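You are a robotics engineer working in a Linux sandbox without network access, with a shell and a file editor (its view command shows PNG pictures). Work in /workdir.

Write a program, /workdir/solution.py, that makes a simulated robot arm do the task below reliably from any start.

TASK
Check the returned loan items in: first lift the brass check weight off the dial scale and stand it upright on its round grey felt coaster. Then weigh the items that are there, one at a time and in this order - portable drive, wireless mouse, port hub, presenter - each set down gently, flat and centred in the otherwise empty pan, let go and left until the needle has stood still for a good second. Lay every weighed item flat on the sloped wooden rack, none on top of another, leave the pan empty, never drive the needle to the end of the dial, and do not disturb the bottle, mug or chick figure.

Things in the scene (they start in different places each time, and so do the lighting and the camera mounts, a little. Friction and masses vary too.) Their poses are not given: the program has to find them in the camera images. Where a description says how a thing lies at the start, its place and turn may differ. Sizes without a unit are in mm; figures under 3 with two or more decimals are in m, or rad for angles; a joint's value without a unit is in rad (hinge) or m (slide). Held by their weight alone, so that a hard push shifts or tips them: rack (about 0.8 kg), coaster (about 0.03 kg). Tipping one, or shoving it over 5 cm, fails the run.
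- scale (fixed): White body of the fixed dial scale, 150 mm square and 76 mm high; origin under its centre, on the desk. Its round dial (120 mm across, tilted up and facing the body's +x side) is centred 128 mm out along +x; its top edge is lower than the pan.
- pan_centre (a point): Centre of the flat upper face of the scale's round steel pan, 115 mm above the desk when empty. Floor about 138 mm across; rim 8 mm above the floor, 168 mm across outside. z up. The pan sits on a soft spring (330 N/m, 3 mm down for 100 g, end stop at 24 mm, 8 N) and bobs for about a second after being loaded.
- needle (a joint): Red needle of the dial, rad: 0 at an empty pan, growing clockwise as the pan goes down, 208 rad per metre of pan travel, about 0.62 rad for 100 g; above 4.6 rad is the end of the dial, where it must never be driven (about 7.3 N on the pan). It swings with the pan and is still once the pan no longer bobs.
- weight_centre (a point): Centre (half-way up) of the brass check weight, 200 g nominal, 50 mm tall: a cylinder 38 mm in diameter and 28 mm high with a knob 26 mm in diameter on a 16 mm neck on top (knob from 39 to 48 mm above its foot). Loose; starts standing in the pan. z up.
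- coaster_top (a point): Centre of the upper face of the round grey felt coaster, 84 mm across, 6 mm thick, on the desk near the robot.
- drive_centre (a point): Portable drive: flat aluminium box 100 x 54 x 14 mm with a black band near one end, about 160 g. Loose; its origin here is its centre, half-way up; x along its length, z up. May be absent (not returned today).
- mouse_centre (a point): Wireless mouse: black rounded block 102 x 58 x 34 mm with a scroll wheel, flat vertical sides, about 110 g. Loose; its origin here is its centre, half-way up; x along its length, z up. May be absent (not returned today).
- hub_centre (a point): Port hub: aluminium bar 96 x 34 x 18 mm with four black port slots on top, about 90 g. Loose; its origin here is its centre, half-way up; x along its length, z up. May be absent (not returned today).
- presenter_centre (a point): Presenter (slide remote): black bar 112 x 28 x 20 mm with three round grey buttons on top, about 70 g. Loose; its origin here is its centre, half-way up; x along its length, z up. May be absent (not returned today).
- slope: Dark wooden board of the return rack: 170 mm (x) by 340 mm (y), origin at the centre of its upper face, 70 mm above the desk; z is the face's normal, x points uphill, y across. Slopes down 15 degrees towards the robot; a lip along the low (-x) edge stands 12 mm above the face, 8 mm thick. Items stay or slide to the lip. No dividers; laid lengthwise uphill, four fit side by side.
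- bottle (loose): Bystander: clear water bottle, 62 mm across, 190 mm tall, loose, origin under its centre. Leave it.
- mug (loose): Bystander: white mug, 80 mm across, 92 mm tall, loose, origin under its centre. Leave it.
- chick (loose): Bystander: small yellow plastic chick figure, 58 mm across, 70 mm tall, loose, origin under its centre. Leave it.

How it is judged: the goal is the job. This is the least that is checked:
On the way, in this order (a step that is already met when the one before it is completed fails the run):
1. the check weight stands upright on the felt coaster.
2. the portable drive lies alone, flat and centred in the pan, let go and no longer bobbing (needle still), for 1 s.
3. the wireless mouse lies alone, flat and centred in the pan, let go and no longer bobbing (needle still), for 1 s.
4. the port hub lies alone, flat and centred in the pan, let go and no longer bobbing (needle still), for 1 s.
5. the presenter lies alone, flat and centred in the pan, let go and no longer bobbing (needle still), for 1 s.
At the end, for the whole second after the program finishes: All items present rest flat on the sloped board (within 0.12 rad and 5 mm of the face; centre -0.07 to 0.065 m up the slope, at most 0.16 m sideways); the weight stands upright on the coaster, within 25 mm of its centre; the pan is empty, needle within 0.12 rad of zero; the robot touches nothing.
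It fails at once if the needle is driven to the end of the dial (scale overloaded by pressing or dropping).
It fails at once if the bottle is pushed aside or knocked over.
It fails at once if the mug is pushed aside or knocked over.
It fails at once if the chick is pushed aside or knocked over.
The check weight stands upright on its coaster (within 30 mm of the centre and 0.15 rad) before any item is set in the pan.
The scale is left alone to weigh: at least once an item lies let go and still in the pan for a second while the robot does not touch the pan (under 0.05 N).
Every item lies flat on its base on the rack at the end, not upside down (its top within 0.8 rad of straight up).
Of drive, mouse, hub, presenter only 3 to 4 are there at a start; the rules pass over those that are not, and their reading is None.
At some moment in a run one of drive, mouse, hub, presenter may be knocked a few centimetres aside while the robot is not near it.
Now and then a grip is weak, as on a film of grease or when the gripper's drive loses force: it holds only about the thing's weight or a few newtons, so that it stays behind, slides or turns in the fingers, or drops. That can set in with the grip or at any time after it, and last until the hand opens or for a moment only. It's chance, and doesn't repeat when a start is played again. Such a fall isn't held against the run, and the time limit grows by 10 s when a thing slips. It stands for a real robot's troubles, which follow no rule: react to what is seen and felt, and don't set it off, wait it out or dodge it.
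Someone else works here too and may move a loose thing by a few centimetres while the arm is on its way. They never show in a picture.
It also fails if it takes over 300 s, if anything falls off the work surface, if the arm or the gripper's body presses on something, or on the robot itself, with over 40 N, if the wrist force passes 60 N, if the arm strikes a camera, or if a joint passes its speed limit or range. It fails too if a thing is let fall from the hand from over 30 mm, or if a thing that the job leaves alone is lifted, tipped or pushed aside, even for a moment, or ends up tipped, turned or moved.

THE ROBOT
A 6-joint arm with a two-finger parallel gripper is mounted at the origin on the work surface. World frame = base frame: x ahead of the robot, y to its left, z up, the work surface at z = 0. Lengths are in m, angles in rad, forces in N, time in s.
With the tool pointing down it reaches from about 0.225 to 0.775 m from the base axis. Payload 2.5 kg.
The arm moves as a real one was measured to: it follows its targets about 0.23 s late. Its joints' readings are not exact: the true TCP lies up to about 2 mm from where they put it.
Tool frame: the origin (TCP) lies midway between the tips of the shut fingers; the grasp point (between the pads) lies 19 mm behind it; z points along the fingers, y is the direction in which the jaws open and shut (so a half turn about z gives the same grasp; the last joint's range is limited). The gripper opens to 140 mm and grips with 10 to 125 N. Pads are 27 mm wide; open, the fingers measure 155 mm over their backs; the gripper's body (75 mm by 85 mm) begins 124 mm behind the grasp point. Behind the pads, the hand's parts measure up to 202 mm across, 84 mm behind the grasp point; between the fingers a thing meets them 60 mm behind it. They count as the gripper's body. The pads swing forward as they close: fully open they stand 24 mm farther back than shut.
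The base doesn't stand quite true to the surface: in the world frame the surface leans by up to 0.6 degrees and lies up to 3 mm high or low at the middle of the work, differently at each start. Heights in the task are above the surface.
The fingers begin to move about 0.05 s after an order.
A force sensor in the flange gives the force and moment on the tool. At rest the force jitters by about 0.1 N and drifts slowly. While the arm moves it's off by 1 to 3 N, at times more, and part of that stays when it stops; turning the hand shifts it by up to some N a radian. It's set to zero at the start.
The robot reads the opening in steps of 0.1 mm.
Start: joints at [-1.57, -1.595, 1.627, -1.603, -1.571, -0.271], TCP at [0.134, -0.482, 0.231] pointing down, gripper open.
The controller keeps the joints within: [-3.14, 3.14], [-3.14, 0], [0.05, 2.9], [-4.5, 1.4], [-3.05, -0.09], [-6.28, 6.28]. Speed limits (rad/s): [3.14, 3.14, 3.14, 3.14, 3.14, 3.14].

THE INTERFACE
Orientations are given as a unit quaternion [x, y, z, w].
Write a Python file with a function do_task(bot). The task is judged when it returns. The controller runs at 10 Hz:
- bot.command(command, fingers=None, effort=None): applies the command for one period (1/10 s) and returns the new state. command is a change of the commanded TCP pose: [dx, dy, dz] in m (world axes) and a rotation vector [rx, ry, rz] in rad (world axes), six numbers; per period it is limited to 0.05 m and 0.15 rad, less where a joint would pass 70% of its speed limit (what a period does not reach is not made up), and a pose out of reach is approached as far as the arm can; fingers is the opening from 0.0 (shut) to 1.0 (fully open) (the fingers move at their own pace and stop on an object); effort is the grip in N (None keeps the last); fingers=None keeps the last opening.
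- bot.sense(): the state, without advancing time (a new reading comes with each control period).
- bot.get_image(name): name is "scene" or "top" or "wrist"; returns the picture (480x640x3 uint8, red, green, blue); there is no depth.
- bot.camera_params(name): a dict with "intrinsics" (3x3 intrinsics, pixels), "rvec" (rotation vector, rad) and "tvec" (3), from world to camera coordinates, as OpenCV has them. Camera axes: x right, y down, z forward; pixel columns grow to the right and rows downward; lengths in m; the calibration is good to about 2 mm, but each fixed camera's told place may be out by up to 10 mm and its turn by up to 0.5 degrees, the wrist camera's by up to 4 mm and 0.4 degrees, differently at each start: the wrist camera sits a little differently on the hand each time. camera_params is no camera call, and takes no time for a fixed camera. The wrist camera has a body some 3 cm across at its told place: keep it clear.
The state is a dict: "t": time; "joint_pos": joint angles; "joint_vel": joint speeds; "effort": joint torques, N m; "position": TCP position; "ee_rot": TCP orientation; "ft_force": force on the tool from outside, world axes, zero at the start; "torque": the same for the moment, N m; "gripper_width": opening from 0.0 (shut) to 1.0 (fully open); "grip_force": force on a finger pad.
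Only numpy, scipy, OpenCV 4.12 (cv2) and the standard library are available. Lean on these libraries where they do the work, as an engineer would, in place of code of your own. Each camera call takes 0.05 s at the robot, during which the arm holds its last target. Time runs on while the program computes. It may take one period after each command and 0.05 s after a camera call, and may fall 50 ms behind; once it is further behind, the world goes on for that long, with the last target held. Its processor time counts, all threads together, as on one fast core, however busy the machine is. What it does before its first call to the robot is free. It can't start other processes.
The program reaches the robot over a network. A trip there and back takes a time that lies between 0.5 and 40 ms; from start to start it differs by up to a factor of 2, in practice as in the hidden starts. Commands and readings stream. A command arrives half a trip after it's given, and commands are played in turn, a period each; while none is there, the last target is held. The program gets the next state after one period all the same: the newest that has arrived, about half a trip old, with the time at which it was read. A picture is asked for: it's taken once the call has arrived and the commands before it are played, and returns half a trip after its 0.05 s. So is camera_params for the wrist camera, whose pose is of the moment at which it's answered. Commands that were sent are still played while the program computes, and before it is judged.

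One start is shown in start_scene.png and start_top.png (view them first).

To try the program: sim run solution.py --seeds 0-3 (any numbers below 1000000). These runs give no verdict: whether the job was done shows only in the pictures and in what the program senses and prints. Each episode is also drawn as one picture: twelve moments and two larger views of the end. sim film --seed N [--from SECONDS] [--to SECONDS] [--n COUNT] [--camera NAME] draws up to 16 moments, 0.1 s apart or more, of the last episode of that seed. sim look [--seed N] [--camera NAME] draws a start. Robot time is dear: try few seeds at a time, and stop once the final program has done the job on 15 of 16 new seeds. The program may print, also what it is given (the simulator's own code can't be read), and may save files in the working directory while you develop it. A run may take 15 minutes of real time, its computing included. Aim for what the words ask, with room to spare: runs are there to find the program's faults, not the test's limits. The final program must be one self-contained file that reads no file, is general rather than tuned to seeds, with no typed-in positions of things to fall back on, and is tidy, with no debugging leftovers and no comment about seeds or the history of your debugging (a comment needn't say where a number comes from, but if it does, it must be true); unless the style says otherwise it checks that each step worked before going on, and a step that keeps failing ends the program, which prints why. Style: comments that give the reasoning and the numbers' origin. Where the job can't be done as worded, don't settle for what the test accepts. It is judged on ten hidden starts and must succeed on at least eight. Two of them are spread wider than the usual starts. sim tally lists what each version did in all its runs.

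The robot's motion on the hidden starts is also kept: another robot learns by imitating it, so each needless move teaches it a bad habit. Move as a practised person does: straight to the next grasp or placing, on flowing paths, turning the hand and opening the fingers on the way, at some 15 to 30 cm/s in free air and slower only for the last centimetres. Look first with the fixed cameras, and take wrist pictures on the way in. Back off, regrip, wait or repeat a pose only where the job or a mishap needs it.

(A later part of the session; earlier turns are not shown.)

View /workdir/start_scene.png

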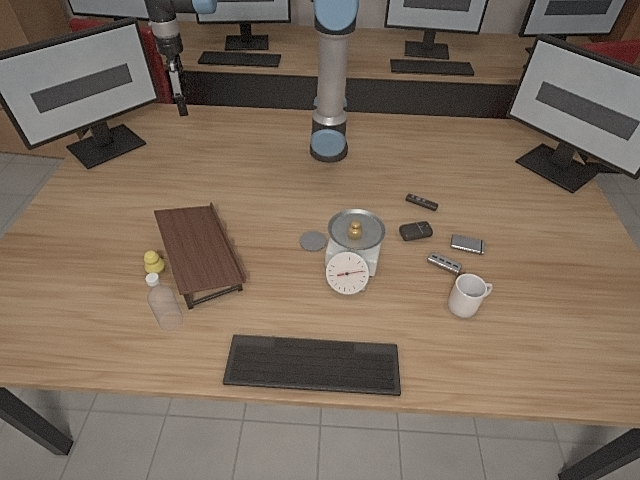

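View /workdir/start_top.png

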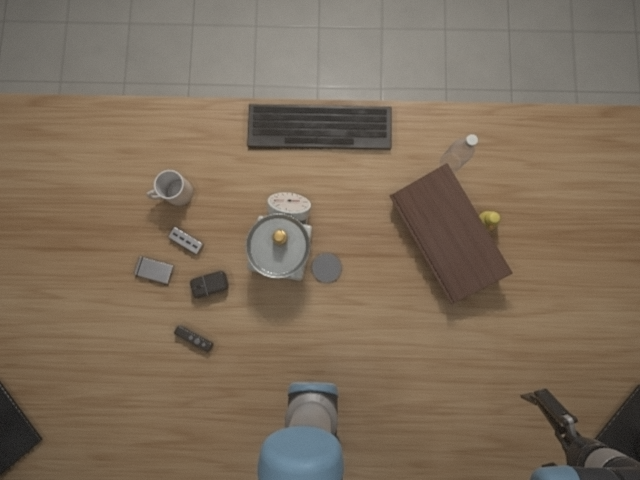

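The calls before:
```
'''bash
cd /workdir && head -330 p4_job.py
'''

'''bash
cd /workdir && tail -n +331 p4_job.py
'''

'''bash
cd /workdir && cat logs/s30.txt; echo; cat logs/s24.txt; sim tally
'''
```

```text


# ---------------------------------------------------------------------------------------------
# The job
# ---------------------------------------------------------------------------------------------
TRIES = 6               # mishaps borne for any one thing
TIPPING = np.pi / 4     # leaning the hand this far one way, then the other, lays a thing over


class Mishap(Exception):
    """Something went wrong that a fresh look and another try can put right."""


@dataclass
class Goal:
    tool: np.ndarray
    land: float                 # least length of the straight way down to it
    drop: float                 # least height of the corner above it
    room: float = PASSING_GAP   # the hand's clearance there
    opening: float = 0.0        # to arrive with, for a grasp
    span: float = 0.0           # what the fingers are to close on
    choice: object = None       # which of a planner's options it is


class Job:
    def __init__(self, bot):
        self.arm = Arm(bot)
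        self.scene = Scene(self.arm.look("top")[0], self.arm.look("scene")[0])
        self.weight = self.scene.things["weight"]
        self.held = self.in_hand = None     # the thing in the hand, and its pose in the tool frame
        self.held_width = 0.0
        self.taken = None                   # what it lay on and its pose there, while it has not slid
        self.lift, self.room = 0.0, PASSING_GAP     # how to leave the place the hand is at
        self.pan_measured = self.needle_zeroed = False
        self.parting_check = None           # to be made on the way up from a place

    def look(self, name):
        view, self.pictured = self.arm.look(name)
        if self.held:
            self.held.frame = self.pictured @ self.in_hand
        return view.moved(self.scene.shift[name]) if view.fixed else view

    def read_needle(self):
        """The needle's angle (None if it is hidden) and the tool's pose at that moment."""
        image, tool = self.arm.picture("scene")
        return self.scene.needle(image), tool

    # ---- moving ------------------------------------------------------------------------------

    def body(self, opening):
        """Points on the hand and on what it holds."""
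        if not self.held:
            return hand_points(opening)
        length, width, height = self.held.size
        sides = [rectangle(length, width, z, counts=(3, 1))[:, 0] for z in (0, height)]
        corners = box_corners((-length / 2, length / 2), (-width / 2, width / 2), (0,))
        return np.vstack([hand_points(self.held_width), apply(self.in_hand, np.vstack([*sides, corners]))])

    def route(self, goal):
        """The lowest arch to the goal that passes everything at a safe distance."""
        start, prisms = self.arm.target, self.scene.obstacles()
        leaving, arriving = self.body(self.arm.opening), self.body(goal.opening)
        lift, rise, land, drop = self.lift, self.lift + 0.04 * (self.lift > 0), goal.land, goal.drop
        if apart(start, goal.tool) < 0.08:      # all but there: no call to go higher
            drop = max(min(drop, start[2, 3] + rise - goal.tool[2, 3]), land + 0.005)
        for _ in range(14):
            frames = arch(start, goal.tool, lift, rise, drop, land)
            over = frames[8:-8:2]
            gone, left = (np.linalg.norm(over[:, :2, 3] - f[:2, 3], axis=1) for f in (start, goal.tool))
            early = (gone < 0.08) & (gone < left)       # the fingers are still as they were
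            gaps = np.empty(len(over))
            for part, points in ((early, leaving), (~early, arriving)):
                if part.any():
                    gaps[part] = clearance(prisms, over[part], points)
            # A tight place cannot be left or entered with more room than it has.
            short = np.minimum(PASSING_GAP, np.minimum(self.room + 0.3 * gone, goal.room + 0.3 * left)
                               - 0.002) - gaps
            if short.max() <= 0:
                log("route", lift, rise, drop, land)
                return timed(frames, self.arm.speed)
            worst = short.argmax()
            share = (gone[worst] + 0.005) / (gone[worst] + left[worst] + 0.01)
            if share < 0.65:
                lift, rise = lift + 0.012, rise + 0.02
            if share > 0.35:
                land, drop = land + 0.012, drop + 0.02
        raise Failure("there is no clear way to the next place")

    def step(self, frame=None, opening=None):
        """One period, watching the grip on whatever is held."""
        arm = self.arm
        arm.step(frame, opening)
        if not self.held:
            return
        if arm.width < self.held_width - 0.006:
            raise Mishap(f"the {self.held.name} slipped in the fingers")
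        # Felt at the start of a lift, a weak grip need not end in a fall from higher up: the
        # thing has hardly left its place, so let it be and take a new hold.
        if self.taken and arm.state["grip_force"] < 0.6 * GRIP and np.linalg.norm(
                (arm.tool @ self.in_hand - self.taken[1])[:3, 3]) < 0.008:
            thing, self.held = self.held, None
            thing.on, thing.frame = self.taken
            arm.step(arm.tool, self.held_width + 0.02)
            self.lift = 0.0
            raise Mishap(f"the grip on the {thing.name} is weak")

    def glide(self, frame):
        """A short straight move, given up if the hand meets something."""
        forces = [self.arm.state["ft_force"][2]] * 3
        for target in timed(blend(self.arm.target, frame, np.linspace(0, 1, 5)), 0.0) + [frame] * 3:
            self.arm.step(target)
            forces.append(self.arm.state["ft_force"][2])
            if self.touched(forces):
                return self.arm.step(pose(z=0.001) @ self.arm.tool)

    def travel(self, plan, look=None, looks=(), stop_short=0.0):
        """Go to plan()'s goal, and return it. At each of the distances `looks` from the goal a
        wrist picture is handed to look() and the goal planned anew, without stopping.

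        With `stop_short` the hand is left still moving, that far from the goal.
        """
        arm, goal, looks = self.arm, plan(None), list(looks)
        path, risen = self.route(goal), arm.target[2, 3] + self.lift - 0.004
        forces, opening = [], arm.opening
        while path:
            frame = path.pop(0)
            if len(path) < 8 and separation(frame, goal.tool) < stop_short:
                return goal
            if self.lift and (arm.tool[2, 3] > risen or apart(arm.tool, frame) > 0.06):
                self.lift, self.room = 0.0, PASSING_GAP
                self.check_on_parting()
            if not (self.held or self.lift or opening == goal.opening) and (
                    separation(arm.tool, goal.tool) < 0.15
                    or clearance(self.scene.obstacles(), arm.tool, hand_points(goal.opening))[0] > 0.008):
                opening = goal.opening
            self.step(frame, opening)
            distance = separation(arm.tool, goal.tool)
            forces.append(arm.state["ft_force"][2])
            if len(path) < 10 and not self.lift and distance < 0.05 and self.touched(forces):
                return self.stop_on_contact(goal)
            fingers_still = self.held or abs(arm.width - arm.opening) < 0.003
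            if looks and distance < looks[0] and fingers_still and not self.lift:
                looks = [d for d in looks[1:] if d < distance - 0.02]
                look(self.look("wrist"))
                old, goal = goal, plan(goal)
                shift, turn = goal.tool[:3, 3] - old.tool[:3, 3], turn_between(old.tool, goal.tool)
                log("aim", distance, shift, turn[2], goal.room, goal.choice)
                if (np.linalg.norm(shift) + 0.06 * np.linalg.norm(turn) < 0.12 * distance
                        and goal.span == old.span and len(path) > 3):
                    # A small correction is faded in over the first half of what is left.
                    for i, frame in enumerate(path):
                        share = smooth((i + 1) / (len(path) // 2))
                        frame[:3, 3] += share * shift
                        frame[:3, :3] = Rotation.from_rotvec(share * turn).as_matrix() @ frame[:3, :3]
                else:
                    self.room = self.room_here()
                    path = self.route(goal)
        # The arm trails its targets by 0.23 s: let it arrive.
        for wait in range(16):
            if separation(arm.tool, goal.tool) < 0.0015:
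                return goal
            if wait == 8:       # a command was cut short, and the difference is not made up
                arm.target = arm.tool
            self.step(goal.tool)
            forces.append(arm.state["ft_force"][2])
            if self.touched(forces):
                return self.stop_on_contact(goal)
        arm.target = arm.tool
        raise Mishap("the arm does not reach its goal")

    def room_here(self):
        return min(PASSING_GAP, clearance(self.scene.obstacles(), self.arm.target,
                                          self.body(self.arm.opening))[0])

    @staticmethod
    def touched(forces):
        """The force reading wanders by some 3 N, but slowly: contact is a quick rise."""
        return len(forces) > 3 and forces[-1] - np.median(forces[-6:-1]) > 5.0

    def stop_on_contact(self, goal):
        early = self.arm.tool[2, 3] - goal.tool[2, 3]
        log("CONTACT", early, self.arm.state["ft_force"])
        goal.tool = pose(z=0.0005 if self.held else 0.004) @ self.arm.tool
        for _ in range(3):
            self.step(goal.tool)
        if early > (0.022 if self.held else 0.005):
            self.lift = 0.04
            raise Mishap("the hand met something on the way down")
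        return goal

    def check_on_parting(self):
        check, self.parting_check = self.parting_check, None
        if check:
            check(self.look("wrist"))

    # ---- picking up --------------------------------------------------------------------------

    def plan_item_grasp(self, item, before):
        """Across the item's middle; off the middle, or opened less, where neighbours crowd it;
        by its ends, to fetch it out, if its sides cannot be reached at all."""
        length, width, height = item.size
        tips = max(0.0045, 0.28 * height)       # above the surface, which is known to 1 or 2 mm
        prisms = self.scene.obstacles(but=(item.name, item.on, "coaster"))
        # Within a quarter turn of how it will lie on the rack, which leaves least turning to do.
        wish = yaw_of(before.tool if before else self.arm.target if item.on == "pan" else self.scene.rack)
        options = []
        for by_ends, span, slides in ((0, width, 0.008 * np.arange(-3, 4)), (1, length, (0.0,))):
            yaw = by_ends * np.pi / 2
            yaw += np.pi * (abs(wrap(yaw_of(item.frame) + yaw - wish)) > np.pi / 2)
            tools = [item.frame @ pose(yaw=yaw) @ pose(slide, 0, tips - swing(span)) @ DOWN
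                     for slide in slides]
            for play in (0.012, 0.008, 0.005):
                rooms = clearance(prisms, tools, hand_points(span + 2 * play))
                for slide, tool, room in zip(slides, tools, rooms):
                    choice = (by_ends, slide, play)
                    merit = (min(room, 0.008) - 0.12 * abs(slide) + 0.3 * play - 0.007 * by_ends
                             + 0.0015 * bool(before and before.choice == choice))
                    options.append((merit, Goal(tool, height + 0.018, 0.14, room, span + 2 * play,
                                                span, choice)))
        return max(options, key=lambda option: option[0])[1]

    def roomy_yaw(self, stand, wish, tool, but):
        """The weight is round: the yaw nearest `wish` that leaves the hand room at `stand`.

        `tool` is the hand's pose relative to the weight. Returns the hand's pose and its room.
        """
        yaws = wish + np.arange(-24, 24) * np.pi / 24
        tools = [pose(*stand[:3, 3], yaw) @ tool for yaw in yaws]
        rooms = clearance(self.scene.obstacles(("weight", "coaster", *but)), tools,
                          hand_points(2 * WEIGHT_R + 0.024))
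        best = np.argmax(np.minimum(rooms, 0.018) - 0.003 * np.abs(yaws - wish))
        return tools[best], rooms[best]

    def plan_weight_grasp(self, weight, before):
        """Low round its body, and already turned as the hand must be at the coaster."""
        span = 2 * WEIGHT_R
        grip = pose(z=0.009 - swing(span)) @ DOWN       # fingertips above the level of the pan's rim
        tool = before.tool if before else self.roomy_yaw(
            self.scene.coaster @ pose(z=COASTER_THICK), yaw_of(self.arm.target), grip, ())[0]
        tool, room = self.roomy_yaw(weight.frame, yaw_of(tool), grip, (weight.on,))
        return Goal(tool, WEIGHT_TALL + 0.01, 0.14, room, span + 0.028, span)

    @staticmethod
    def tipping_pivot(thing):
        """The frame about whose y axis a thing is laid over; its +x face comes to the top."""
        if thing.name == "weight":
            return pose(WEIGHT_BODY / 2 - WEIGHT_TALL / 2, 0, WEIGHT_R), WEIGHT_BODY / 2, 2 * WEIGHT_R
        length, width, height = thing.size
        return pose(0, 0, height / 2, np.pi / 2), width / 2, length

    def tipping_tools(self, thing):
        """The hand's poses, relative to the thing as it lies now, before and after laying it over."""
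        pivot, later_height, span = self.tipping_pivot(thing)
        # As deep as leaves the pads' lowest corner 4 mm clear of the desk both before and after.
        depth = (min(pivot[2, 3], later_height) - 0.004 - PAD_HALF * np.sin(TIPPING)) / np.cos(TIPPING)
        return [pose(z=rise) @ pivot @ pose(pitch=lean) @ pose(z=-depth - swing(span)) @ DOWN
                for lean, rise in ((-TIPPING, 0), (TIPPING, later_height - pivot[2, 3]))]

    def tipping_room(self, thing, frames):
        """The clearance for laying the thing over at each pose; none where the wrist is cramped."""
        prisms, rooms = self.scene.obstacles(but=(thing.name,)), []
        points = hand_points(self.tipping_pivot(thing)[2] + 0.024)
        for relative in self.tipping_tools(thing):
            tools = np.reshape(frames, (-1, 4, 4)) @ relative
            wrist = np.hypot(*(tools[:, :2, 3] - 0.33 * tools[:, :2, 2]).T)
            rooms += [clearance(prisms, tools, points), wrist - 0.36, 0.68 - wrist]
        return np.min(rooms, axis=0)

    def plan_tipping_grasp(self, thing, _):
        span = self.tipping_pivot(thing)[2]
        return Goal(thing.frame @ self.tipping_tools(thing)[0], thing.size[2] + 0.02, 0.11,
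                    self.tipping_room(thing, thing.frame)[0], span + 0.024, span)

    def look_at(self, thing, view):
        scene = self.scene
        if thing is self.weight:
            if thing.on == "pan" and not self.needle_zeroed:
                self.pan_measured |= scene.see_pan(view, scene.pan[2, 3] - thing.frame[2, 3])
            rest, seen = thing.rest, scene.see_weight(view)
        else:
            rest, seen = thing.rest, scene.see_item(view, thing)
            if seen and thing.fell and self.pictured[:3, 2] @ thing.frame[:3, 2] < -0.93:
                scene.see_face(view, thing)
            elif seen:
                scene.measure_height(view, thing)
            for other in scene.items:
                if other is not thing and other.on == thing.on and apart(other.frame, thing.frame) < 0.12:
                    scene.see_item(view, other, 0.04, farther=0)
        if thing.rest != rest:
            raise Mishap(f"the {thing.name} lies on its {thing.rest}")
        if not seen and np.linalg.norm(self.pictured[:3, 3] - thing.frame[:3, 3]) < 0.1:
            thing.on = None
            raise Mishap(f"the {thing.name} is not where it was")

    def pick(self, thing, planner):
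        """Take hold of the thing as planner(thing, goal so far) has it."""
        def plan(before):
            found = planner(thing, before)
            if found.room < (-0.001 if before else -0.015):     # the first aim is only rough
                raise Mishap(f"there is no room for the fingers round the {thing.name}")
            return found

        goal, arm = plan(None), self.arm
        off = inv(arm.target) @ goal.tool
        if (np.abs(off[:3, 3]) < (0.006, 0.005, 0.010)).all() and np.trace(off[:3, :3]) > 2.98:
            # The open fingers are round it already; at most their height wants a touch.
            goal.tool = arm.target @ pose(z=off[2, 3] * (abs(off[2, 3]) > 0.002))
            if abs(off[2, 3]) > 0.002:
                self.glide(goal.tool)
        else:
            goal = self.travel(plan, lambda view: self.look_at(thing, view), (0.135, 0.075))
        if thing.fell and thing.rest == "base":
            self.look_at(thing, self.look("wrist"))     # which face is up must be known first
        self.parting_check = None
        # Up to the thing first, so that it is nudged square rather than struck, then squeeze.
        rest = arm.state["ft_force"][2]
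        self.step(opening=goal.span + 0.004)
        for _ in range(8):
            before = arm.width
            if arm.state["ft_force"][2] > rest + 12 and before > goal.span + 0.002:
                break       # a fingertip is scraping over something
            self.step(opening=max(goal.span - 0.02, 0))
            if abs(arm.width - before) < 0.0005:
                break
        log("grip", thing.name, arm.width, arm.state["grip_force"], arm.tool[:3, 3])
        self.room, self.lift = goal.room, 0.03 if thing.on == "pan" else 0.02
        if abs(arm.width - goal.span) > 0.003:
            closed, thing.on, thing.fell = arm.width, None, True
            self.open_to(goal.opening)
            self.lift = thing.size[2] + 0.015
```

```text
            raise Mishap(f"the fingers closed to {1000 * closed:.0f} mm on the {thing.name}")
        # Closing centres the thing between the pads and squares it to them.
        seen = inv(arm.target) @ thing.frame
        square = inv(goal.tool) @ thing.frame
        square[:3, :3] = np.rint(square[:3, :3]) if abs(square[2, 2]) > 0.9 else square[:3, :3]
        self.in_hand = rigid((seen[0, 3], 0, seen[2, 3]), Rotation.from_matrix(square[:3, :3]))
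        if thing.rest == "base" and goal.span == thing.size[1]:
            self.in_hand[:3, :3] = DOWN[:3, :3]     # either end may point uphill
        self.held, self.held_width, self.taken = thing, arm.width, (thing.on, thing.frame.copy())
        thing.on, thing.fell = "hand", False

    # ---- putting down ------------------------------------------------------------------------

    def open_to(self, opening):
        self.arm.step(opening=opening)
        for _ in range(5):
            if abs(self.arm.width - self.arm.opening) < 0.003:
                break
            self.arm.step()

    def let_go(self, on, play, room):
        thing, self.held = self.held, None
        thing.frame, thing.on = self.scene.resting(self.arm.target @ self.in_hand, on), on
        self.open_to(self.held_width + 2 * play)
        self.lift, self.room = thing.size[2] + 0.008, min(room, play)

    def check_hold(self, view):
        """See whether the item has turned or slid in the fingers, and if so allow for it."""
        item = self.held
        pads = pose(z=-swing(self.held_width) - 0.005)
        tries = []
        for pitch in (0, -0.25, 0.25, -0.5, 0.5, -0.8, 0.8):
            held = self.pictured @ pads @ pose(pitch=pitch) @ inv(pads) @ self.in_hand
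            found, score = search(view, item.outline(), held, 0.016, 0.002, None, (0, np.pi),
                                  item.marks(), pull=(0.08, 0.8))     # the pads fix it sideways
            slid = (inv(held) @ found)[0, 3]
            tries.append((score + 0.12 * (pitch == 0), pitch, slid, held))
            if pitch == 0 and score > 0.6:
                break
        score, pitch, slid, held = max(tries, key=lambda match: match[0])
        log("hold", item.name, [(round(t[0], 2), t[1], round(t[2], 3)) for t in tries])
        if score > 0.55 and (pitch or abs(slid) > 0.005):
            print(f"the {item.name} has moved in the fingers")
            self.in_hand, self.taken = inv(self.pictured) @ held @ pose(slid), None

    def setting(self, frame):
        """The hand's pose that puts what it holds at `frame`, or as low over it as the pads allow."""
        tool = frame @ inv(self.in_hand)
        tips = box_corners((-PAD_HALF, PAD_HALF), (0,), (-swing(self.held_width),))
        return pose(z=max(0.002 - apply(inv(frame) @ tool, tips)[:, 2].min(), 0)) @ tool

    def stand_on_coaster(self):
        scene = self.scene

        def plan(before):
            top = scene.coaster @ pose(z=COASTER_THICK + 0.0012)
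            now = (before.tool if before else self.arm.target) @ self.in_hand
            wish = np.arctan2(now[1, 1], now[0, 1]) - np.pi / 2     # by the jaws: it may be tilted
            tool, room = self.roomy_yaw(top, wish, self.setting(np.eye(4)), ())
            return Goal(tool, 0.03, 0.1, room)

        def check(view):
            scene.see_coaster(view)
            if not scene.see_weight(view) or apart(self.weight.frame, goal.tool) > 0.008:
                self.weight.on, self.weight.fell = None, True
            if not self.is_done(self.weight):
                raise Mishap("the weight is not standing on its coaster")

        goal = self.travel(plan, scene.see_coaster, (0.14, 0.07))
        self.let_go("coaster", 0.010, goal.room)
        self.parting_check = check
        if not self.pan_measured:
            raise Failure("the pan could not be measured from close by")
        angle = self.read_needle()[0]
        log("zero", angle)
        if not self.needle_zeroed and angle is not None and abs(angle) < 0.25:
            scene.needle_zero, self.needle_zeroed = angle, True

    def set_in_pan(self, item):
        """Lower the item until the needle shows that the pan bears it, so that it hardly bobs."""
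        scene, arm = self.scene, self.arm
        now = yaw_of(arm.target)
        centre = pose(*scene.pan[:3, 3], now + 0.5 * wrap(yaw_of(scene.rack) - now))  # half turned
        tool = self.travel(lambda _: Goal(self.setting(centre), 0.025, 0.05), self.check_hold,
                           (0.12,), stop_short=0.012).tool
        sag, touch, met = SAG_PER_KG * MASS[item.name], tool[2, 3], False
        for _ in range(25):
            angle, at = self.read_needle()
            log("needle", angle, at[2, 3] - tool[2, 3], arm.target[2, 3] - tool[2, 3], arm.state["ft_force"][2])
            if angle is not None and angle > 0.12:
                touch, met = at[2, 3] + angle / NEEDLE_PER_M, True
            elif not met and at[2, 3] < touch - 0.001:
                touch -= 0.002
            if met and abs(arm.tool[2, 3] - (touch - sag)) < 0.001 or touch < tool[2, 3] - 0.009:
                break
            self.step(pose(z=max(touch - sag, arm.target[2, 3] - 0.006) - tool[2, 3]) @ tool)
        early = touch - tool[2, 3]
        log("touch", item.name, early)
        if not met or early > 0.025:
            self.lift = 0.03
            raise Mishap("the needle does not answer as it should")
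        if self.taken and self.taken[0] == "desk" and abs(early) < 0.005:
            # The item has carried the desk's height at its old place here, like a gauge.
            source = self.taken[1]
            step = source[2, 3] - early - scene.desk.height(scene.pan)
            scene.learn_desk(source, step, 0.0008, over=scene.pan)
        self.let_go("pan", 0.012, PASSING_GAP)
        item.frame[2, 3] = scene.pan[2, 3] - sag

    def weigh(self, item):
        """Wait, fingers open and clear, until the needle has stood still for a good second."""
        scene, arm = self.scene, self.arm
        chores, seen = ["wrist", "top"], False      # the wait is a good time to look about
        began, readings = arm.state["t"], []
        while True:
            angle, now = self.read_needle()[0], arm.state["t"]
            if angle is None or readings and abs(angle - np.median([a for _, a in readings])) > 0.035:
                readings = []
            if angle is not None:
                readings.append((now, angle))
            # The pan bobs for about a second, at the last too finely for the camera to see.
            if readings and now > max(readings[0][0] + 1.4, began + 2.3):
                break
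            if now > began + 8:
                raise Mishap("the needle does not come to rest")
            if chores and now > began + 0.5:
                if chores.pop(0) == "wrist":
                    seen = scene.see_item(self.look("wrist"), item, 0.04)
                else:
                    self.look_over(self.look("top"))
            self.step()
        angle = np.median([a for _, a in readings])
        log("weigh", item.name, np.array([a for _, a in readings]))
        grams = 1000 * angle / NEEDLE_PER_M / SAG_PER_KG
        if not seen or not 0.5 < grams / (1000 * MASS[item.name]) < 1.6:
            item.on, item.fell = None, True
            raise Mishap(f"the {item.name} is not lying in the pan as it should ({grams:.0f} g)")
        item.frame[2, 3] = scene.pan[2, 3] - angle / NEEDLE_PER_M
        if apart(item.frame, scene.pan) > 0.010:
            raise Mishap(f"the {item.name} lies off the pan's centre")
        item.grams = grams
        print(f"{item.name}: {grams:.0f} g")

    def plan_slot(self, item, before):
        """Lengthwise uphill just above the lip, filling the rack from its far end."""
        scene, (length, width, _) = self.scene, item.size
        far = np.sign(scene.rack[:2, 1] @ scene.rack[:2, 3])
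        # Four items with 30 mm between them, room for a finger, take 264 of the 340 mm.
        edges = [far * (inv(scene.rack) @ other.frame)[1, 3] - other.size[1] / 2 - 0.030
                 for other in scene.items if other.on == "rack"]
        wish = before.choice if before else far * (min(edges, default=0.132) - width / 2)
        offsets = wish + np.arange(-70, 71) * 0.005
        offsets = offsets[np.abs(offsets) < min(0.145, RACK_HALF[1] - width / 2 - 0.005)]
        uphill = -RACK_HALF[0] + 0.005 + length / 2
        tool = self.setting(scene.rack @ pose(uphill, 0, 0.001))
        tools = np.array([pose(*(y * scene.rack[:3, 1])) @ tool for y in offsets])
        points = np.vstack([self.body(0), hand_points(self.held_width + 0.012)[:40]])
        rooms = clearance(scene.obstacles(but=("rack", "lip")), tools, points)
        beyond = np.maximum(np.hypot(tools[:, 0, 3], tools[:, 1, 3]) - REACH[1] + 0.01, 0)
        best = np.argmax(np.minimum(rooms, 0.009) - 0.02 * np.abs(offsets - wish) - beyond)
        if rooms[best] < 0.001:
            raise Failure(f"there is no room on the rack for the {item.name}")
        return Goal(tools[best], 0.025, 0.07, rooms[best], choice=offsets[best])

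    def lay_on_rack(self, item):
        scene = self.scene

        def look(view):
            self.check_hold(view)
            scene.see_rack(view)
            for other in scene.items:
                if other.on == "rack" and apart(other.frame, item.frame) < 0.13:
                    scene.see_item(view, other, 0.05, farther=0)

        def check(view):
            if not scene.see_item(view, item, 0.03, farther=0):
                item.on, item.fell = None, True
            if not self.is_done(item):
                raise Mishap(f"the {item.name} is not lying on the rack as it should")

        goal = self.travel(lambda before: self.plan_slot(item, before), look, (0.1,))
        self.let_go("rack", 0.006, goal.room)
        self.parting_check = check
        if any(other.on == "desk" for other in scene.items):
            self.look_over(self.look("top"), ("desk",))     # the arm is out of the way just now

    def look_over(self, view, places=("desk", "rack")):
        """Take in whatever has been moved, as far as this view shows it."""
        if "rack" in places:
            self.scene.see_rack(view)
        for item in self.scene.items:
            if item.on in places:
                self.scene.see_item(view, item)

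    # ---- putting things right ----------------------------------------------------------------

    def set_aside(self, thing):
        """Put the held thing on the nearest clear patch of desk, where it can be handled freely."""
        scene, now = self.scene, self.arm.target @ self.in_hand
        # Items lie along the line from the base, and the weight across it, so that a hand
        # that lays them over leans sideways and not towards the base.
        turns = (np.pi / 2, -np.pi / 2) if thing is self.weight else (0, np.pi)
        spots = np.array([scene.desk.under(pose(yaw=bearing) @ pose(radius, 0, 0, turn + skew))
                          for bearing in np.arange(-0.8, 1.25, 0.1) for radius in (0.33, 0.39, 0.45, 0.52)
                          for turn in turns for skew in (-0.4, 0, 0.4)])
        ring = np.vstack([circle(r, 0.003, n)[:, 0] for r, n in ((0.025, 4), (0.06, 10), (0.085, 14))])
        relative = self.setting(pose(z=0.002))
        prisms = scene.obstacles()
        rooms = clearance(prisms, spots, ring)
        spots = spots[rooms >= min(0.005, rooms.max())]
        rooms = clearance(prisms, spots @ relative, hand_points(self.held_width + 0.024))
        if thing.rest != "base":
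            rooms = np.minimum(rooms, self.tipping_room(thing, spots))
        effort = [apart(spot, now) + 0.1 * abs(wrap(yaw_of(spot) - yaw_of(now))) for spot in spots]
        best = np.argmax(np.minimum(rooms, 0.025) - 0.03 * np.array(effort))
        if rooms[best] < 0.005:
            raise Failure(f"there is no clear place to put the {thing.name} down")
        self.travel(lambda _: Goal(spots[best] @ relative, 0.03, 0.07))
        self.let_go("desk", 0.012, PASSING_GAP)

    def lay_over(self, thing):
        """Turn a thing that lies on the wrong face by a quarter turn."""
        if thing.on != "desk" or self.tipping_room(thing, thing.frame)[0] < 0.008:
            self.pick(thing, self.plan_item_grasp)
            return self.set_aside(thing)
        pivot, second = self.tipping_pivot(thing)[0], self.tipping_tools(thing)[1]
        was = thing.rest
        self.pick(thing, self.plan_tipping_grasp)
        lay, self.taken = self.taken[1], None
        after = pose(*pivot[:2, 3], 0, yaw_of(pivot) * (thing is self.weight))
        self.in_hand = inv(second) @ after
        thing.rest = "side" if was == "top" else "base"
        if thing is not self.weight:
            self.lift = 0.035
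            self.travel(lambda _: Goal(pose(z=0.004) @ lay @ second, 0.035, 0.05))
            self.let_go("desk", 0.012, PASSING_GAP)
            thing.fell = thing.rest == "base"       # it may as well have come to lie on its top

    def find(self, thing):
        """Look for a lost thing: from where the hand is, from above, then with the arm aside."""
        arm, scene = self.arm, self.scene
        angle = self.read_needle()[0]
        in_pan = angle is not None and angle > 0.2 and all(t.on != "pan" for t in scene.things.values())
        over = scene.pan if in_pan else scene.resting(thing.frame, scene.support_at(thing.frame))
        above = pose(*over[:3, 3], yaw_of(arm.target)) @ pose(z=0.16) @ DOWN
        above[:2, 3] *= np.clip(np.hypot(*above[:2, 3]), REACH[0] + 0.05, REACH[1] - 0.03) / np.hypot(*above[:2, 3])
        above[2, 3] = max(above[2, 3], 0.24)        # over the bottle, the tallest thing
        # Swung round to the side on which it did not fall, the arm hides nothing that matters.
        aside = pose(yaw=-1.2 if over[1, 3] > -0.1 else 1.0) @ pose(0.36, 0, 0.26) @ DOWN
        aside[:3, :3] = above[:3, :3]
        for place, cameras, least in ((None, ("wrist", "top"), 0.72), (above, ("wrist",), 0.62),
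                                      (aside, ("top", "scene"), 0.5)):
            if place is not None:
                self.travel(lambda _: Goal(place, 0.0, 0.0, opening=0.1))
            for camera in cameras:
                score, frame, on, rest = scene.seek_lost(self.look(camera), thing, in_pan)
                if score > least:
                    thing.frame, thing.on, thing.rest = frame, on, rest
                    if in_pan:
                        frame[2, 3] = scene.pan[2, 3] - angle / NEEDLE_PER_M
                    log("found", thing.name, on, rest, frame[:3, 3], score)
                    return
        raise Failure(f"the {thing.name} is nowhere to be seen")

    def recover(self):
        """After a mishap: stop, and settle what is or is not in the hand."""
        arm, thing = self.arm, self.held
        here = arm.tool
        for _ in range(3):
            arm.step()
        if thing and arm.width < self.held_width - 0.006:
            if arm.width > arm.opening + 0.003 and thing is self.weight:
                # It slid until the pads caught its knob, so it hangs at least 20 mm lower.
                self.in_hand, self.held_width, self.taken = pose(z=0.025) @ self.in_hand, arm.width, None
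            else:
                self.held, thing.frame, thing.on, thing.fell = None, here @ self.in_hand, None, True
                self.lift = 0.0
                self.open_to(min(self.held_width + 0.024, FULL_OPEN))
                arm.step()
        self.room = self.room_here()

    # ---- the whole job -----------------------------------------------------------------------

    def is_done(self, thing):
        if thing is self.weight:
            return (thing.on == "coaster" and thing.rest == "base"
                    and apart(thing.frame, self.scene.coaster) < 0.018)
        x, y, _ = (inv(self.scene.rack) @ thing.frame)[:3, 3]
        return (thing.grams is not None and thing.on == "rack" and thing.rest == "base"
                and not thing.fell and -0.066 < x < 0.055 and abs(y) < 0.153)

    def advance(self, thing):
        """Do the next thing that this thing needs."""
        if thing.on is None:
            self.find(thing)
        elif thing.rest != "base":
            self.set_aside(thing) if self.held else self.lay_over(thing)
        elif not self.held:
            self.pick(thing, self.plan_weight_grasp if thing is self.weight else self.plan_item_grasp)
        elif thing is self.weight:
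            self.stand_on_coaster()
        elif self.held_width > thing.size[1] + 0.01:    # held by its ends
            self.set_aside(thing)
        elif thing.grams is None:
            self.set_in_pan(thing)
            self.weigh(thing)
        else:
            self.lay_on_rack(thing)

    def withdraw(self):
        """Lift the hand clear, and see that all is as it should be."""
        if self.lift:
            self.glide(pose(z=0.1) @ self.arm.target)
            self.lift = 0.0
        self.check_on_parting()
        top = self.look("top")
        self.look_over(top)
        weight = self.weight
        if top.shows(apply(weight.frame, weight.corners())) > 0.9:
            self.scene.see_coaster(top)
            if not self.scene.see_weight(top) or not self.is_done(weight):
                weight.on, weight.fell = None, True
                raise Mishap("the weight is no longer on its coaster")
        angle = self.read_needle()[0]
        if angle is None or abs(angle) > 0.1:
            raise Failure("the needle is not back at zero")

    def run(self):
        things, mishaps, checked = [self.weight] + self.scene.items, collections.Counter(), False
        while True:
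            due = [thing for thing in things if not self.is_done(thing)]
            if checked and not due:
                return
            thing = self.held or (due[0] if due else None)
            try:
                self.advance(thing) if thing else self.withdraw()
                checked = thing is None
            except Mishap as mishap:
                print(mishap)
                mishaps[thing] += 1
                if mishaps[thing] > TRIES:
                    raise Failure(f"it keeps going wrong: {mishap}") from mishap
                self.recover()


def do_task(bot):
    try:
        Job(bot).run()
        print("All items are weighed and on the rack.")
    except Failure as failure:
        print(f"Stopped: {failure}.")
```

```text
  0.07 mount [0.0004 0.0026 0.0005] 1.0000
  0.28 weight fixed [(np.float64(0.46), 'base')] [0.0068 0.0091]
  0.28 rack fixed [ 0.0012 -0.0001] -0.0077 0.8244 0.9356
  0.54 survey [1.06 1.04]
  0.54 PRINT Stopped: only 2 items are to be seen, and at least 3 are there.

  0.07 mount [-0.0022 -0.0021 -0.0011] 1.0000
  0.43 weight fixed [(np.float64(0.33), 'base')] [ 0.0042 -0.0168]
  0.52 rack fixed [ 0.0035 -0.0036] 0.0040 0.8619 0.9175
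  0.71 survey [1.07 1.02 0.95]
  0.77 cap 0.2452
  0.77 route 0.0000 0.0000 0.1400 0.0600
  3.53 pan [0.5637 0.0407 0.112 ] 0.5034 0.4737
  3.53 height pan 0.0033 0.0000
  3.53 weight  [(np.float64(0.84), 'base')] [-0.001  -0.0027]
  3.53 aim 0.1303 [ 0.0113 -0.011   0.0027] 0.0000 0.0442 None
  3.53 route 0.0000 0.0000 0.0884 0.0600
  4.09 pan [0.5627 0.0395 0.1124] 0.5347 0.5539
  4.09 height pan 0.0037 0.0027
  4.09 weight  [(np.float64(0.89), 'base')] [-0.0017 -0.001 ]
  4.09 aim 0.0697 [-0.0027 -0.0022  0.0004] 0.0000 0.0442 None
  5.34 grip weight 0.0367 16.6823 [0.5643 0.019  0.12  ]
  5.34 route 0.0300 0.0700 0.1000 0.0300
  6.81 coaster [0.3708 0.1678 0.0008] 0.5770 1.0000
  6.81 aim 0.1204 [-0.034  -0.018  -0.0001] 0.0000 0.0791 None
  6.81 route 0.0000 0.0000 0.0684 0.0300
  7.28 coaster [0.371  0.167  0.0013] 0.6560 1.0000
  7.28 aim 0.0691 [0.002 0.    0.   ] 0.0000 0.0776 None
  8.43 zero 0.0025
  8.43 route 0.0580 0.0980 0.1400 0.0520
  9.20 coaster [0.3717 0.1681 0.0042] 0.8701 1.0000
  9.20 weight  [(np.float64(0.9), 'base')] [0.0009 0.0007]
 10.62 see mouse desk  [0.0009 0.0013] 0.0004 0.9192 0.9167
 10.62 aim 0.1323 [ 0.0004  0.0015 -0.    ] 0.0004 0.0940 (0, np.float64(0.0), 0.012)
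 11.18 see mouse desk  [-0.     -0.0004] -0.0163 0.9971 1.0000
 11.18 aim 0.0595 [ 0.0001 -0.0004  0.    ] -0.0163 0.0933 (0, np.float64(0.0), 0.012)
 12.28 grip mouse 0.0575 13.9738 [0.3958 0.3989 0.0102]
 12.28 route 0.0200 0.0600 0.0700 0.0370
 14.14 hold mouse [(0.81, 0, np.float64(-0.002))]
 14.14 aim 0.1036 [0. 0. 0.] 0.0000 0.0150 None
 14.70 needle -0.0017 0.0367 0.0165 -0.6034
 14.87 needle -0.0001 0.0234 0.0105 -0.5606
 15.03 needle 0.0008 0.0144 0.0045 -1.1328
 15.19 needle 0.0002 0.0080 -0.0015 -1.0339
 15.36 needle -0.0005 0.0019 -0.0033 -0.8768
 15.53 needle 0.0820 -0.0017 -0.0033 -0.8351
 15.68 needle 0.3614 -0.0030 -0.0053 -0.4171
 15.85 needle 0.6397 -0.0043 -0.0045 0.1454
 15.85 touch mouse -0.0012
 16.82 see mouse pan  [-0.0001 -0.0005] 0.0047 0.8454 0.7917
 17.04 rack fixed [-0.0013  0.0023] 0.0055 0.8143 0.9818
 17.04 see hub desk fixed [ 0.002  -0.0006] 0.0043 0.9342 1.0000
 17.04 see presenter desk fixed [ 0.0004 -0.001 ] -0.0023 0.9209 1.0000
 18.52 weigh mouse [0.7391 0.7355 0.7251 0.718  0.715  0.7079 0.7151 0.7114 0.7081 0.7085 0.708  0.7133 0.7134 0.7083]
 18.52 PRINT mouse: 115 g
 18.82 grip mouse 0.0573 19.2916 [0.5627 0.0395 0.1203]
 18.82 route 0.0300 0.0700 0.0700 0.0250
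 20.68 hold mouse [(0.77, 0, np.float64(-0.002))]
 20.68 rack  [ 0.0028 -0.0053] 0.0114 0.5327 0.7273
 20.68 aim 0.0945 [-0.004  -0.0042  0.    ] 0.0114 0.0855 0.1030
 21.94 see hub desk fixed [ 0.002  -0.0007] 0.0045 0.9395 1.0000
 21.94 see presenter desk fixed [ 0.0004 -0.001 ] -0.0001 0.9126 1.0000
 21.94 route 0.0420 0.0820 0.1400 0.0360
 22.61 see mouse rack  [-0.0037  0.0002] -0.0295 0.6358 0.7917
 25.57 see hub desk  [ 0.0025 -0.0012] 0.0070 0.8292 0.7917
 25.57 height hub 0.0016 0.0046
 25.57 aim 0.1221 [-0.0005 -0.0028 -0.0008] 0.0070 0.0994 (0, np.float64(0.0), 0.012)
 25.98 see hub desk  [-0.0002 -0.0003] 0.0019 0.8907 0.9167
 25.98 height hub 0.0024 0.0039
 25.98 aim 0.0599 [-0.0004  0.0001 -0.0003] 0.0019 0.0998 (0, np.float64(0.0), 0.012)
 27.08 grip hub 0.0333 14.4549 [0.4977 0.4763 0.0083]
 27.08 route 0.0200 0.0600 0.0700 0.0370
 29.05 hold hub [(0.75, 0, np.float64(0.0))]
 29.05 aim 0.1110 [0. 0. 0.] 0.0000 0.0150 None
 29.61 needle -0.0007 0.0378 0.0172 -1.8701
 29.77 needle -0.0004 0.0242 0.0112 -0.7905
 29.93 needle -0.0001 0.0156 0.0052 -1.0167
 30.10 needle -0.0003 0.0086 -0.0008 -1.2499
 30.27 needle -0.0016 0.0025 -0.0027 -0.9339
 30.43 needle -0.0004 -0.0010 -0.0027 -0.3478
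 30.59 needle 0.0458 -0.0023 -0.0027 -0.3202
 30.76 needle 0.1248 -0.0027 -0.0047 -0.1624
 30.92 needle 0.3727 -0.0038 -0.0048 -0.1375
 30.92 touch hub -0.0020
 31.86 see hub pan  [0.0019 0.0002] -0.0033 0.8259 0.7083
 32.08 rack fixed [-0.0036  0.0074] -0.0031 0.7995 0.9838
 32.17 see mouse rack fixed [ 0.0024 -0.0006] 0.0080 0.5401 1.0000
 32.17 see presenter desk fixed [ 0.0004 -0.0009] 0.0006 0.9163 1.0000
 33.48 weigh hub [0.6129 0.619  0.6347 0.6358 0.6346 0.6373 0.639  0.6381 0.6376 0.6368 0.6376 0.637  0.6379]
 33.48 PRINT hub: 103 g
 33.78 grip hub 0.0331 17.8612 [0.5627 0.0395 0.1174]
 33.78 route 0.0300 0.0700 0.0700 0.0250
 35.92 hold hub [(0.77, 0, np.float64(0.0))]
 35.92 rack  [-0.0002  0.0015] -0.0056 0.7245 0.5719
 36.00 see mouse rack  [-0.0024 -0.0023] -0.0048 0.4895 0.8333
 36.00 aim 0.0919 [0.0014 0.0009 0.    ] -0.0056 0.0166 0.0272
 37.27 see presenter desk fixed [ 0.0004 -0.0009] 0.0050 0.9182 1.0000
 37.27 route 0.0380 0.0860 0.1600 0.0500
 37.83 see hub rack  [-0.0043  0.0006] -0.0189 0.6883 0.7083
 40.59 see presenter desk  [ 0.0085 -0.0033] 0.0084 0.7151 0.7083
 40.59 aim 0.1242 [ 0.0004 -0.009   0.    ] 0.0084 0.0098 (0, np.float64(0.024), 0.012)
 40.86 see presenter desk  [-0.0062 -0.0007] 0.0026 0.7042 0.7083
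 40.86 aim 0.0748 [-0.0031  0.0054  0.    ] 0.0026 0.0062 (0, np.float64(0.024), 0.012)
 42.06 grip presenter 0.0273 13.9951 [0.6324 0.3191 0.0098]
 42.06 route 0.0320 0.0800 0.0700 0.0370
 43.62 hold presenter [(0.48, 0, np.float64(0.0)), (0.36, -0.25, np.float64(-0.0)), (0.36, 0.25, np.float64(0.0)), (0.39, -0.5, np.float64(0.012)), (0.35, 0.5, np.float64(0.0)), (0.32, -0.8, np.float64(-0.002)), (0.36, 0.8, np.float64(-0.0))]
 43.62 aim 0.1054 [0. 0. 0.] 0.0000 0.0150 None
 44.18 needle -0.0019 0.0367 0.0171 -1.7460
 44.35 needle -0.0002 0.0236 0.0111 -0.3739
 44.51 needle -0.0011 0.0153 0.0051 -0.5376
 44.67 needle -0.0007 0.0085 -0.0009 -0.7791
 44.83 needle -0.0006 0.0026 -0.0021 -0.8394
 45.00 needle -0.0000 -0.0007 -0.0021 -0.6423
 45.17 needle 0.1341 -0.0018 -0.0021 -0.2866
 45.33 needle 0.1965 -0.0021 -0.0032 0.0902
 45.33 touch presenter -0.0011
 46.14 see presenter pan  [0.0001 0.0001] 0.0277 0.5521 0.5417
 46.37 rack fixed [-0.0036  0.0061] 0.0017 0.7647 0.9889
 46.44 see mouse rack fixed [ 0.0023 -0.0011] 0.0122 0.4607 0.7917
 46.44 see hub rack fixed [0.0031 0.0026] 0.0147 0.8574 1.0000
 47.91 weigh presenter [0.4865 0.4918 0.4989 0.5003 0.4971 0.4991 0.4967 0.4971 0.4968 0.4966 0.4968 0.4981]
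 47.91 PRINT presenter: 80 g
 47.91 route 0.0280 0.0680 0.0672 0.0380
 48.58 see presenter pan  [ 0.0179 -0.0004] -0.0327 0.7054 0.6667
 48.58 aim 0.0485 [ 0.0082 -0.0159  0.    ] -0.0327 0.0440 (0, np.float64(0.0), 0.012)
 48.58 route 0.0000 0.0000 0.0672 0.0380
 50.17 grip presenter 0.0270 17.5399 [0.571  0.0235 0.1205]
 50.17 route 0.0300 0.0700 0.0700 0.0250
 52.34 hold presenter [(0.54, 0, np.float64(0.004)), (0.41, -0.25, np.float64(0.006)), (0.42, 0.25, np.float64(0.002)), (0.42, -0.5, np.float64(-0.008)), (0.41, 0.5, np.float64(0.004)), (0.4, -0.8, np.float64(0.008)), (0.43, 0.8, np.float64(0.01))]
 52.34 rack  [ 0.0005 -0.0011] -0.0082 0.7639 0.8133
 52.34 see mouse rack  [-0.0003 -0.0077] 0.0507 0.5443 0.7917
 52.34 see hub rack  [-0.0079  0.0187] 0.0397 0.3459 0.7500
 52.39 aim 0.0934 [-0.0006 -0.0006  0.    ] -0.0082 0.0165 -0.0332
 53.29 CONTACT 0.0025 [-4.1027  5.2494 15.8505]
 55.25 see presenter rack  [-0.0156 -0.0012] 0.0322 0.4688 0.5417
 55.25 PRINT the presenter is not lying on the rack as it should
 55.67 lost presenter  desk rack base [ 0.458  -0.3578 -0.0009] 0.3162
 55.67 lost presenter  desk rack side [ 0.4317 -0.3661 -0.0009] 0.3375
 55.74 lost presenter  rack rack base [ 0.4365 -0.3914  0.0617] 0.6032
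 55.74 lost presenter  rack rack side [ 0.4402 -0.3917  0.0622] 0.6571
 55.92 lost presenter fixed rack rack base [ 0.4021 -0.4445  0.0693] 0.2000
 55.92 lost presenter fixed rack rack side [ 0.4021 -0.4445  0.0693] 0.2000
 55.92 lost presenter fixed rack rack base [ 0.5635 -0.3091  0.0596] 0.3515
 55.98 lost presenter fixed rack rack side [ 0.5601 -0.3083  0.059 ] 0.3641
 55.98 route 0.0000 0.0000 0.0050 0.0000
 57.24 lost presenter  desk desk base [ 0.3727 -0.3599 -0.0009] 0.5272
 57.24 lost presenter  desk desk side [ 0.3861 -0.3467 -0.0009] 0.5712
 57.30 lost presenter  rack rack base [ 0.4208 -0.3849  0.058 ] 0.8589
 57.30 lost presenter  rack rack side [ 0.4242 -0.3865  0.0589] 0.8267
 57.30 found presenter rack base [ 0.4208 -0.3849  0.058 ] 0.8989
 57.30 route 0.0000 0.0000 0.1400 0.0380
 58.04 see presenter rack  [ 0.0105 -0.0002] 0.0020 0.7608 0.8750
 58.04 face presenter 0.4886 0.8720 0.8039
 58.04 see hub rack  [-0.0006  0.007 ] 0.0399 0.6167 0.7083
 58.04 aim 0.1298 [ 0.0049 -0.0089  0.0027] 0.0019 0.0081 (0, np.float64(0.0), 0.008)
 58.31 see presenter rack  [-0.0106  0.0027] -0.0609 0.6005 0.7083
 58.36 see hub rack  [-0.0005 -0.0025] 0.0789 0.5123 0.5417
 58.36 aim 0.0699 [ 0.0075 -0.0106  0.0035] -0.0568 0.0071 (0, np.float64(0.024), 0.005)
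 58.36 route 0.0000 0.0000 0.0430 0.0380
 59.86 grip presenter 0.0282 12.2349 [ 0.4325 -0.4033  0.0696]
 59.86 route 0.0200 0.0600 0.0539 0.0250
 60.52 hold presenter [(0.51, 0, np.float64(0.002)), (0.38, -0.25, np.float64(0.006)), (0.38, 0.25, np.float64(0.0)), (0.43, -0.5, np.float64(0.014)), (0.36, 0.5, np.float64(0.0)), (0.31, -0.8, np.float64(0.0)), (0.39, 0.8, np.float64(0.002))]
 60.52 rack  [-0.0001  0.0005] 0.0034 0.5353 0.9111
 60.60 see hub rack  [-0.0002 -0.0001] -0.0257 0.3773 0.4583
 60.60 aim 0.0388 [0.0004 0.0003 0.    ] 0.0034 0.0183 -0.0428
 63.36 see presenter rack  [-0.0024  0.004 ] -0.0545 0.4535 0.4167
 63.36 PRINT the presenter is not lying on the rack as it should
 63.86 lost presenter  desk rack base [ 0.4637 -0.3503 -0.0009] 0.2667
 63.86 lost presenter  desk rack side [ 0.4333 -0.3576 -0.0009] 0.2833
 63.97 lost presenter  rack rack base [ 0.4224 -0.4108  0.0642] 0.5351
 63.97 lost presenter  rack rack side [ 0.4238 -0.4105  0.0644] 0.5523
 64.23 lost presenter fixed rack rack base [ 0.4262 -0.3411  0.0486] 0.3082
 64.23 lost presenter fixed rack rack side [ 0.4518 -0.3849  0.0622] 0.2825
 64.29 lost presenter fixed rack rack base [ 0.4824 -0.353   0.059 ] 0.3845
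 64.29 lost presenter fixed rack rack side [ 0.4846 -0.3517  0.059 ] 0.4000
 64.29 route 0.0000 0.0000 0.0050 0.0000
 65.63 lost presenter  desk desk base [ 0.3783 -0.3527 -0.0009] 0.5116
 65.63 lost presenter  desk desk side [ 0.3776 -0.3515 -0.0009] 0.5769
 65.74 lost presenter  rack rack base [ 0.4176 -0.4056  0.0624] 0.9383
 65.74 lost presenter  rack rack side [ 0.4208 -0.4062  0.063 ] 0.8891
 65.74 found presenter rack base [ 0.4176 -0.4056  0.0624] 0.9783
 65.74 route 0.0000 0.0000 0.1400 0.0380
 66.47 see presenter rack  [-0.0072  0.0003] 0.0065 0.7828 0.8333
 66.47 face presenter 0.8925 0.8567 0.7612
 66.47 see hub rack  [-0.0003  0.0029] 0.0861 0.5060 0.6250
 66.47 aim 0.1229 [ 0.0037 -0.0058  0.0019] 0.0060 0.0125 (0, np.float64(0.0), 0.012)
 66.74 see presenter rack  [ 0.0086 -0.0039] 0.0197 0.6849 0.7500
 66.80 see hub rack  [-0.0005 -0.0001] -0.0277 0.4822 0.5000
 66.80 aim 0.0664 [-0.0016  0.009  -0.0023] 0.0184 0.0080 (0, np.float64(0.0), 0.012)
 66.80 route 0.0000 0.0000 0.0430 0.0380
 68.20 grip presenter 0.0273 14.5179 [ 0.4191 -0.4014  0.0674]
 68.20 route 0.0200 0.0600 0.0579 0.0250
 68.87 hold presenter [(0.61, 0, np.float64(0.002)), (0.45, -0.25, np.float64(0.002)), (0.48, 0.25, np.float64(0.0)), (0.45, -0.5, np.float64(0.014)), (0.47, 0.5, np.float64(0.0)), (0.35, -0.8, np.float64(0.0)), (0.39, 0.8, np.float64(-0.004))]
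 68.87 rack  [-0.0001  0.0001] -0.0027 0.5179 0.9773
 68.92 see hub rack  [0.0005 0.0063] -0.2040 0.4905 0.4167
 68.92 aim 0.0380 [0.0001 0.0003 0.    ] -0.0027 0.0156 -0.0456
 71.67 see presenter rack  [-0.0006 -0.0006] 0.0822 0.5399 0.5417
 71.74 rack fixed [-0.0027  0.0033] 0.0049 0.4945 0.9694
 71.74 see mouse rack fixed [-0.0062  0.0051] -0.0056 0.6406 1.0000
 71.74 coaster [0.3729 0.1684 0.0013] 0.8297 1.0000
 71.74 weight fixed [(np.float64(0.51), 'base')] [ 0.001  -0.0005]
 71.80 PRINT All items are weighed and on the rack.
version 1, grab.py: 2 runs, on seeds 0-1; peak wrist force 0 N, highest fall 0 mm, largest shift of a thing to be left alone 0 mm
version 2, grab.py: 20 runs, on seeds 0-19; peak wrist force 0 N, highest fall 0 mm, largest shift of a thing to be left alone 0 mm
version 3, probe.py: 1 runs, on seeds 0; peak wrist force 61 N, highest fall 0 mm, largest shift of a thing to be left alone 0 mm
version 4, probe.py: 1 runs, on seeds 0; peak wrist force 28 N, highest fall 0 mm, largest shift of a thing to be left alone 0 mm
version 5, dev.py: 1 runs, on seeds 0; peak wrist force 53 N, highest fall 0 mm, largest shift of a thing to be left alone 0 mm
version 6, dev.py: 1 runs, on seeds 0; peak wrist force 23 N, highest fall 0 mm, largest shift of a thing to be left alone 0 mm
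version 7, dev.py: 5 runs, on seeds 3-7; peak wrist force 24 N, highest fall 6 mm, largest shift of a thing to be left alone 0 mm
version 8, dev.py: 4 runs, on seeds 1-2,4,8; peak wrist force 22 N, highest fall 6 mm, largest shift of a thing to be left alone 0 mm
version 9, dev.py: 1 runs, on seeds 6; peak wrist force 46 N, highest fall 1 mm, largest shift of a thing to be left alone 0 mm
version 10, dev.py: 1 runs, on seeds 16; peak wrist force 6 N, highest fall 2 mm, largest shift of a thing to be left alone 0 mm
version 11, dev.py: 12 runs, on seeds 20-31; peak wrist force 20 N, highest fall 1 mm, largest shift of a thing to be left alone 0 mm
The program as it stands hasn't run.
```

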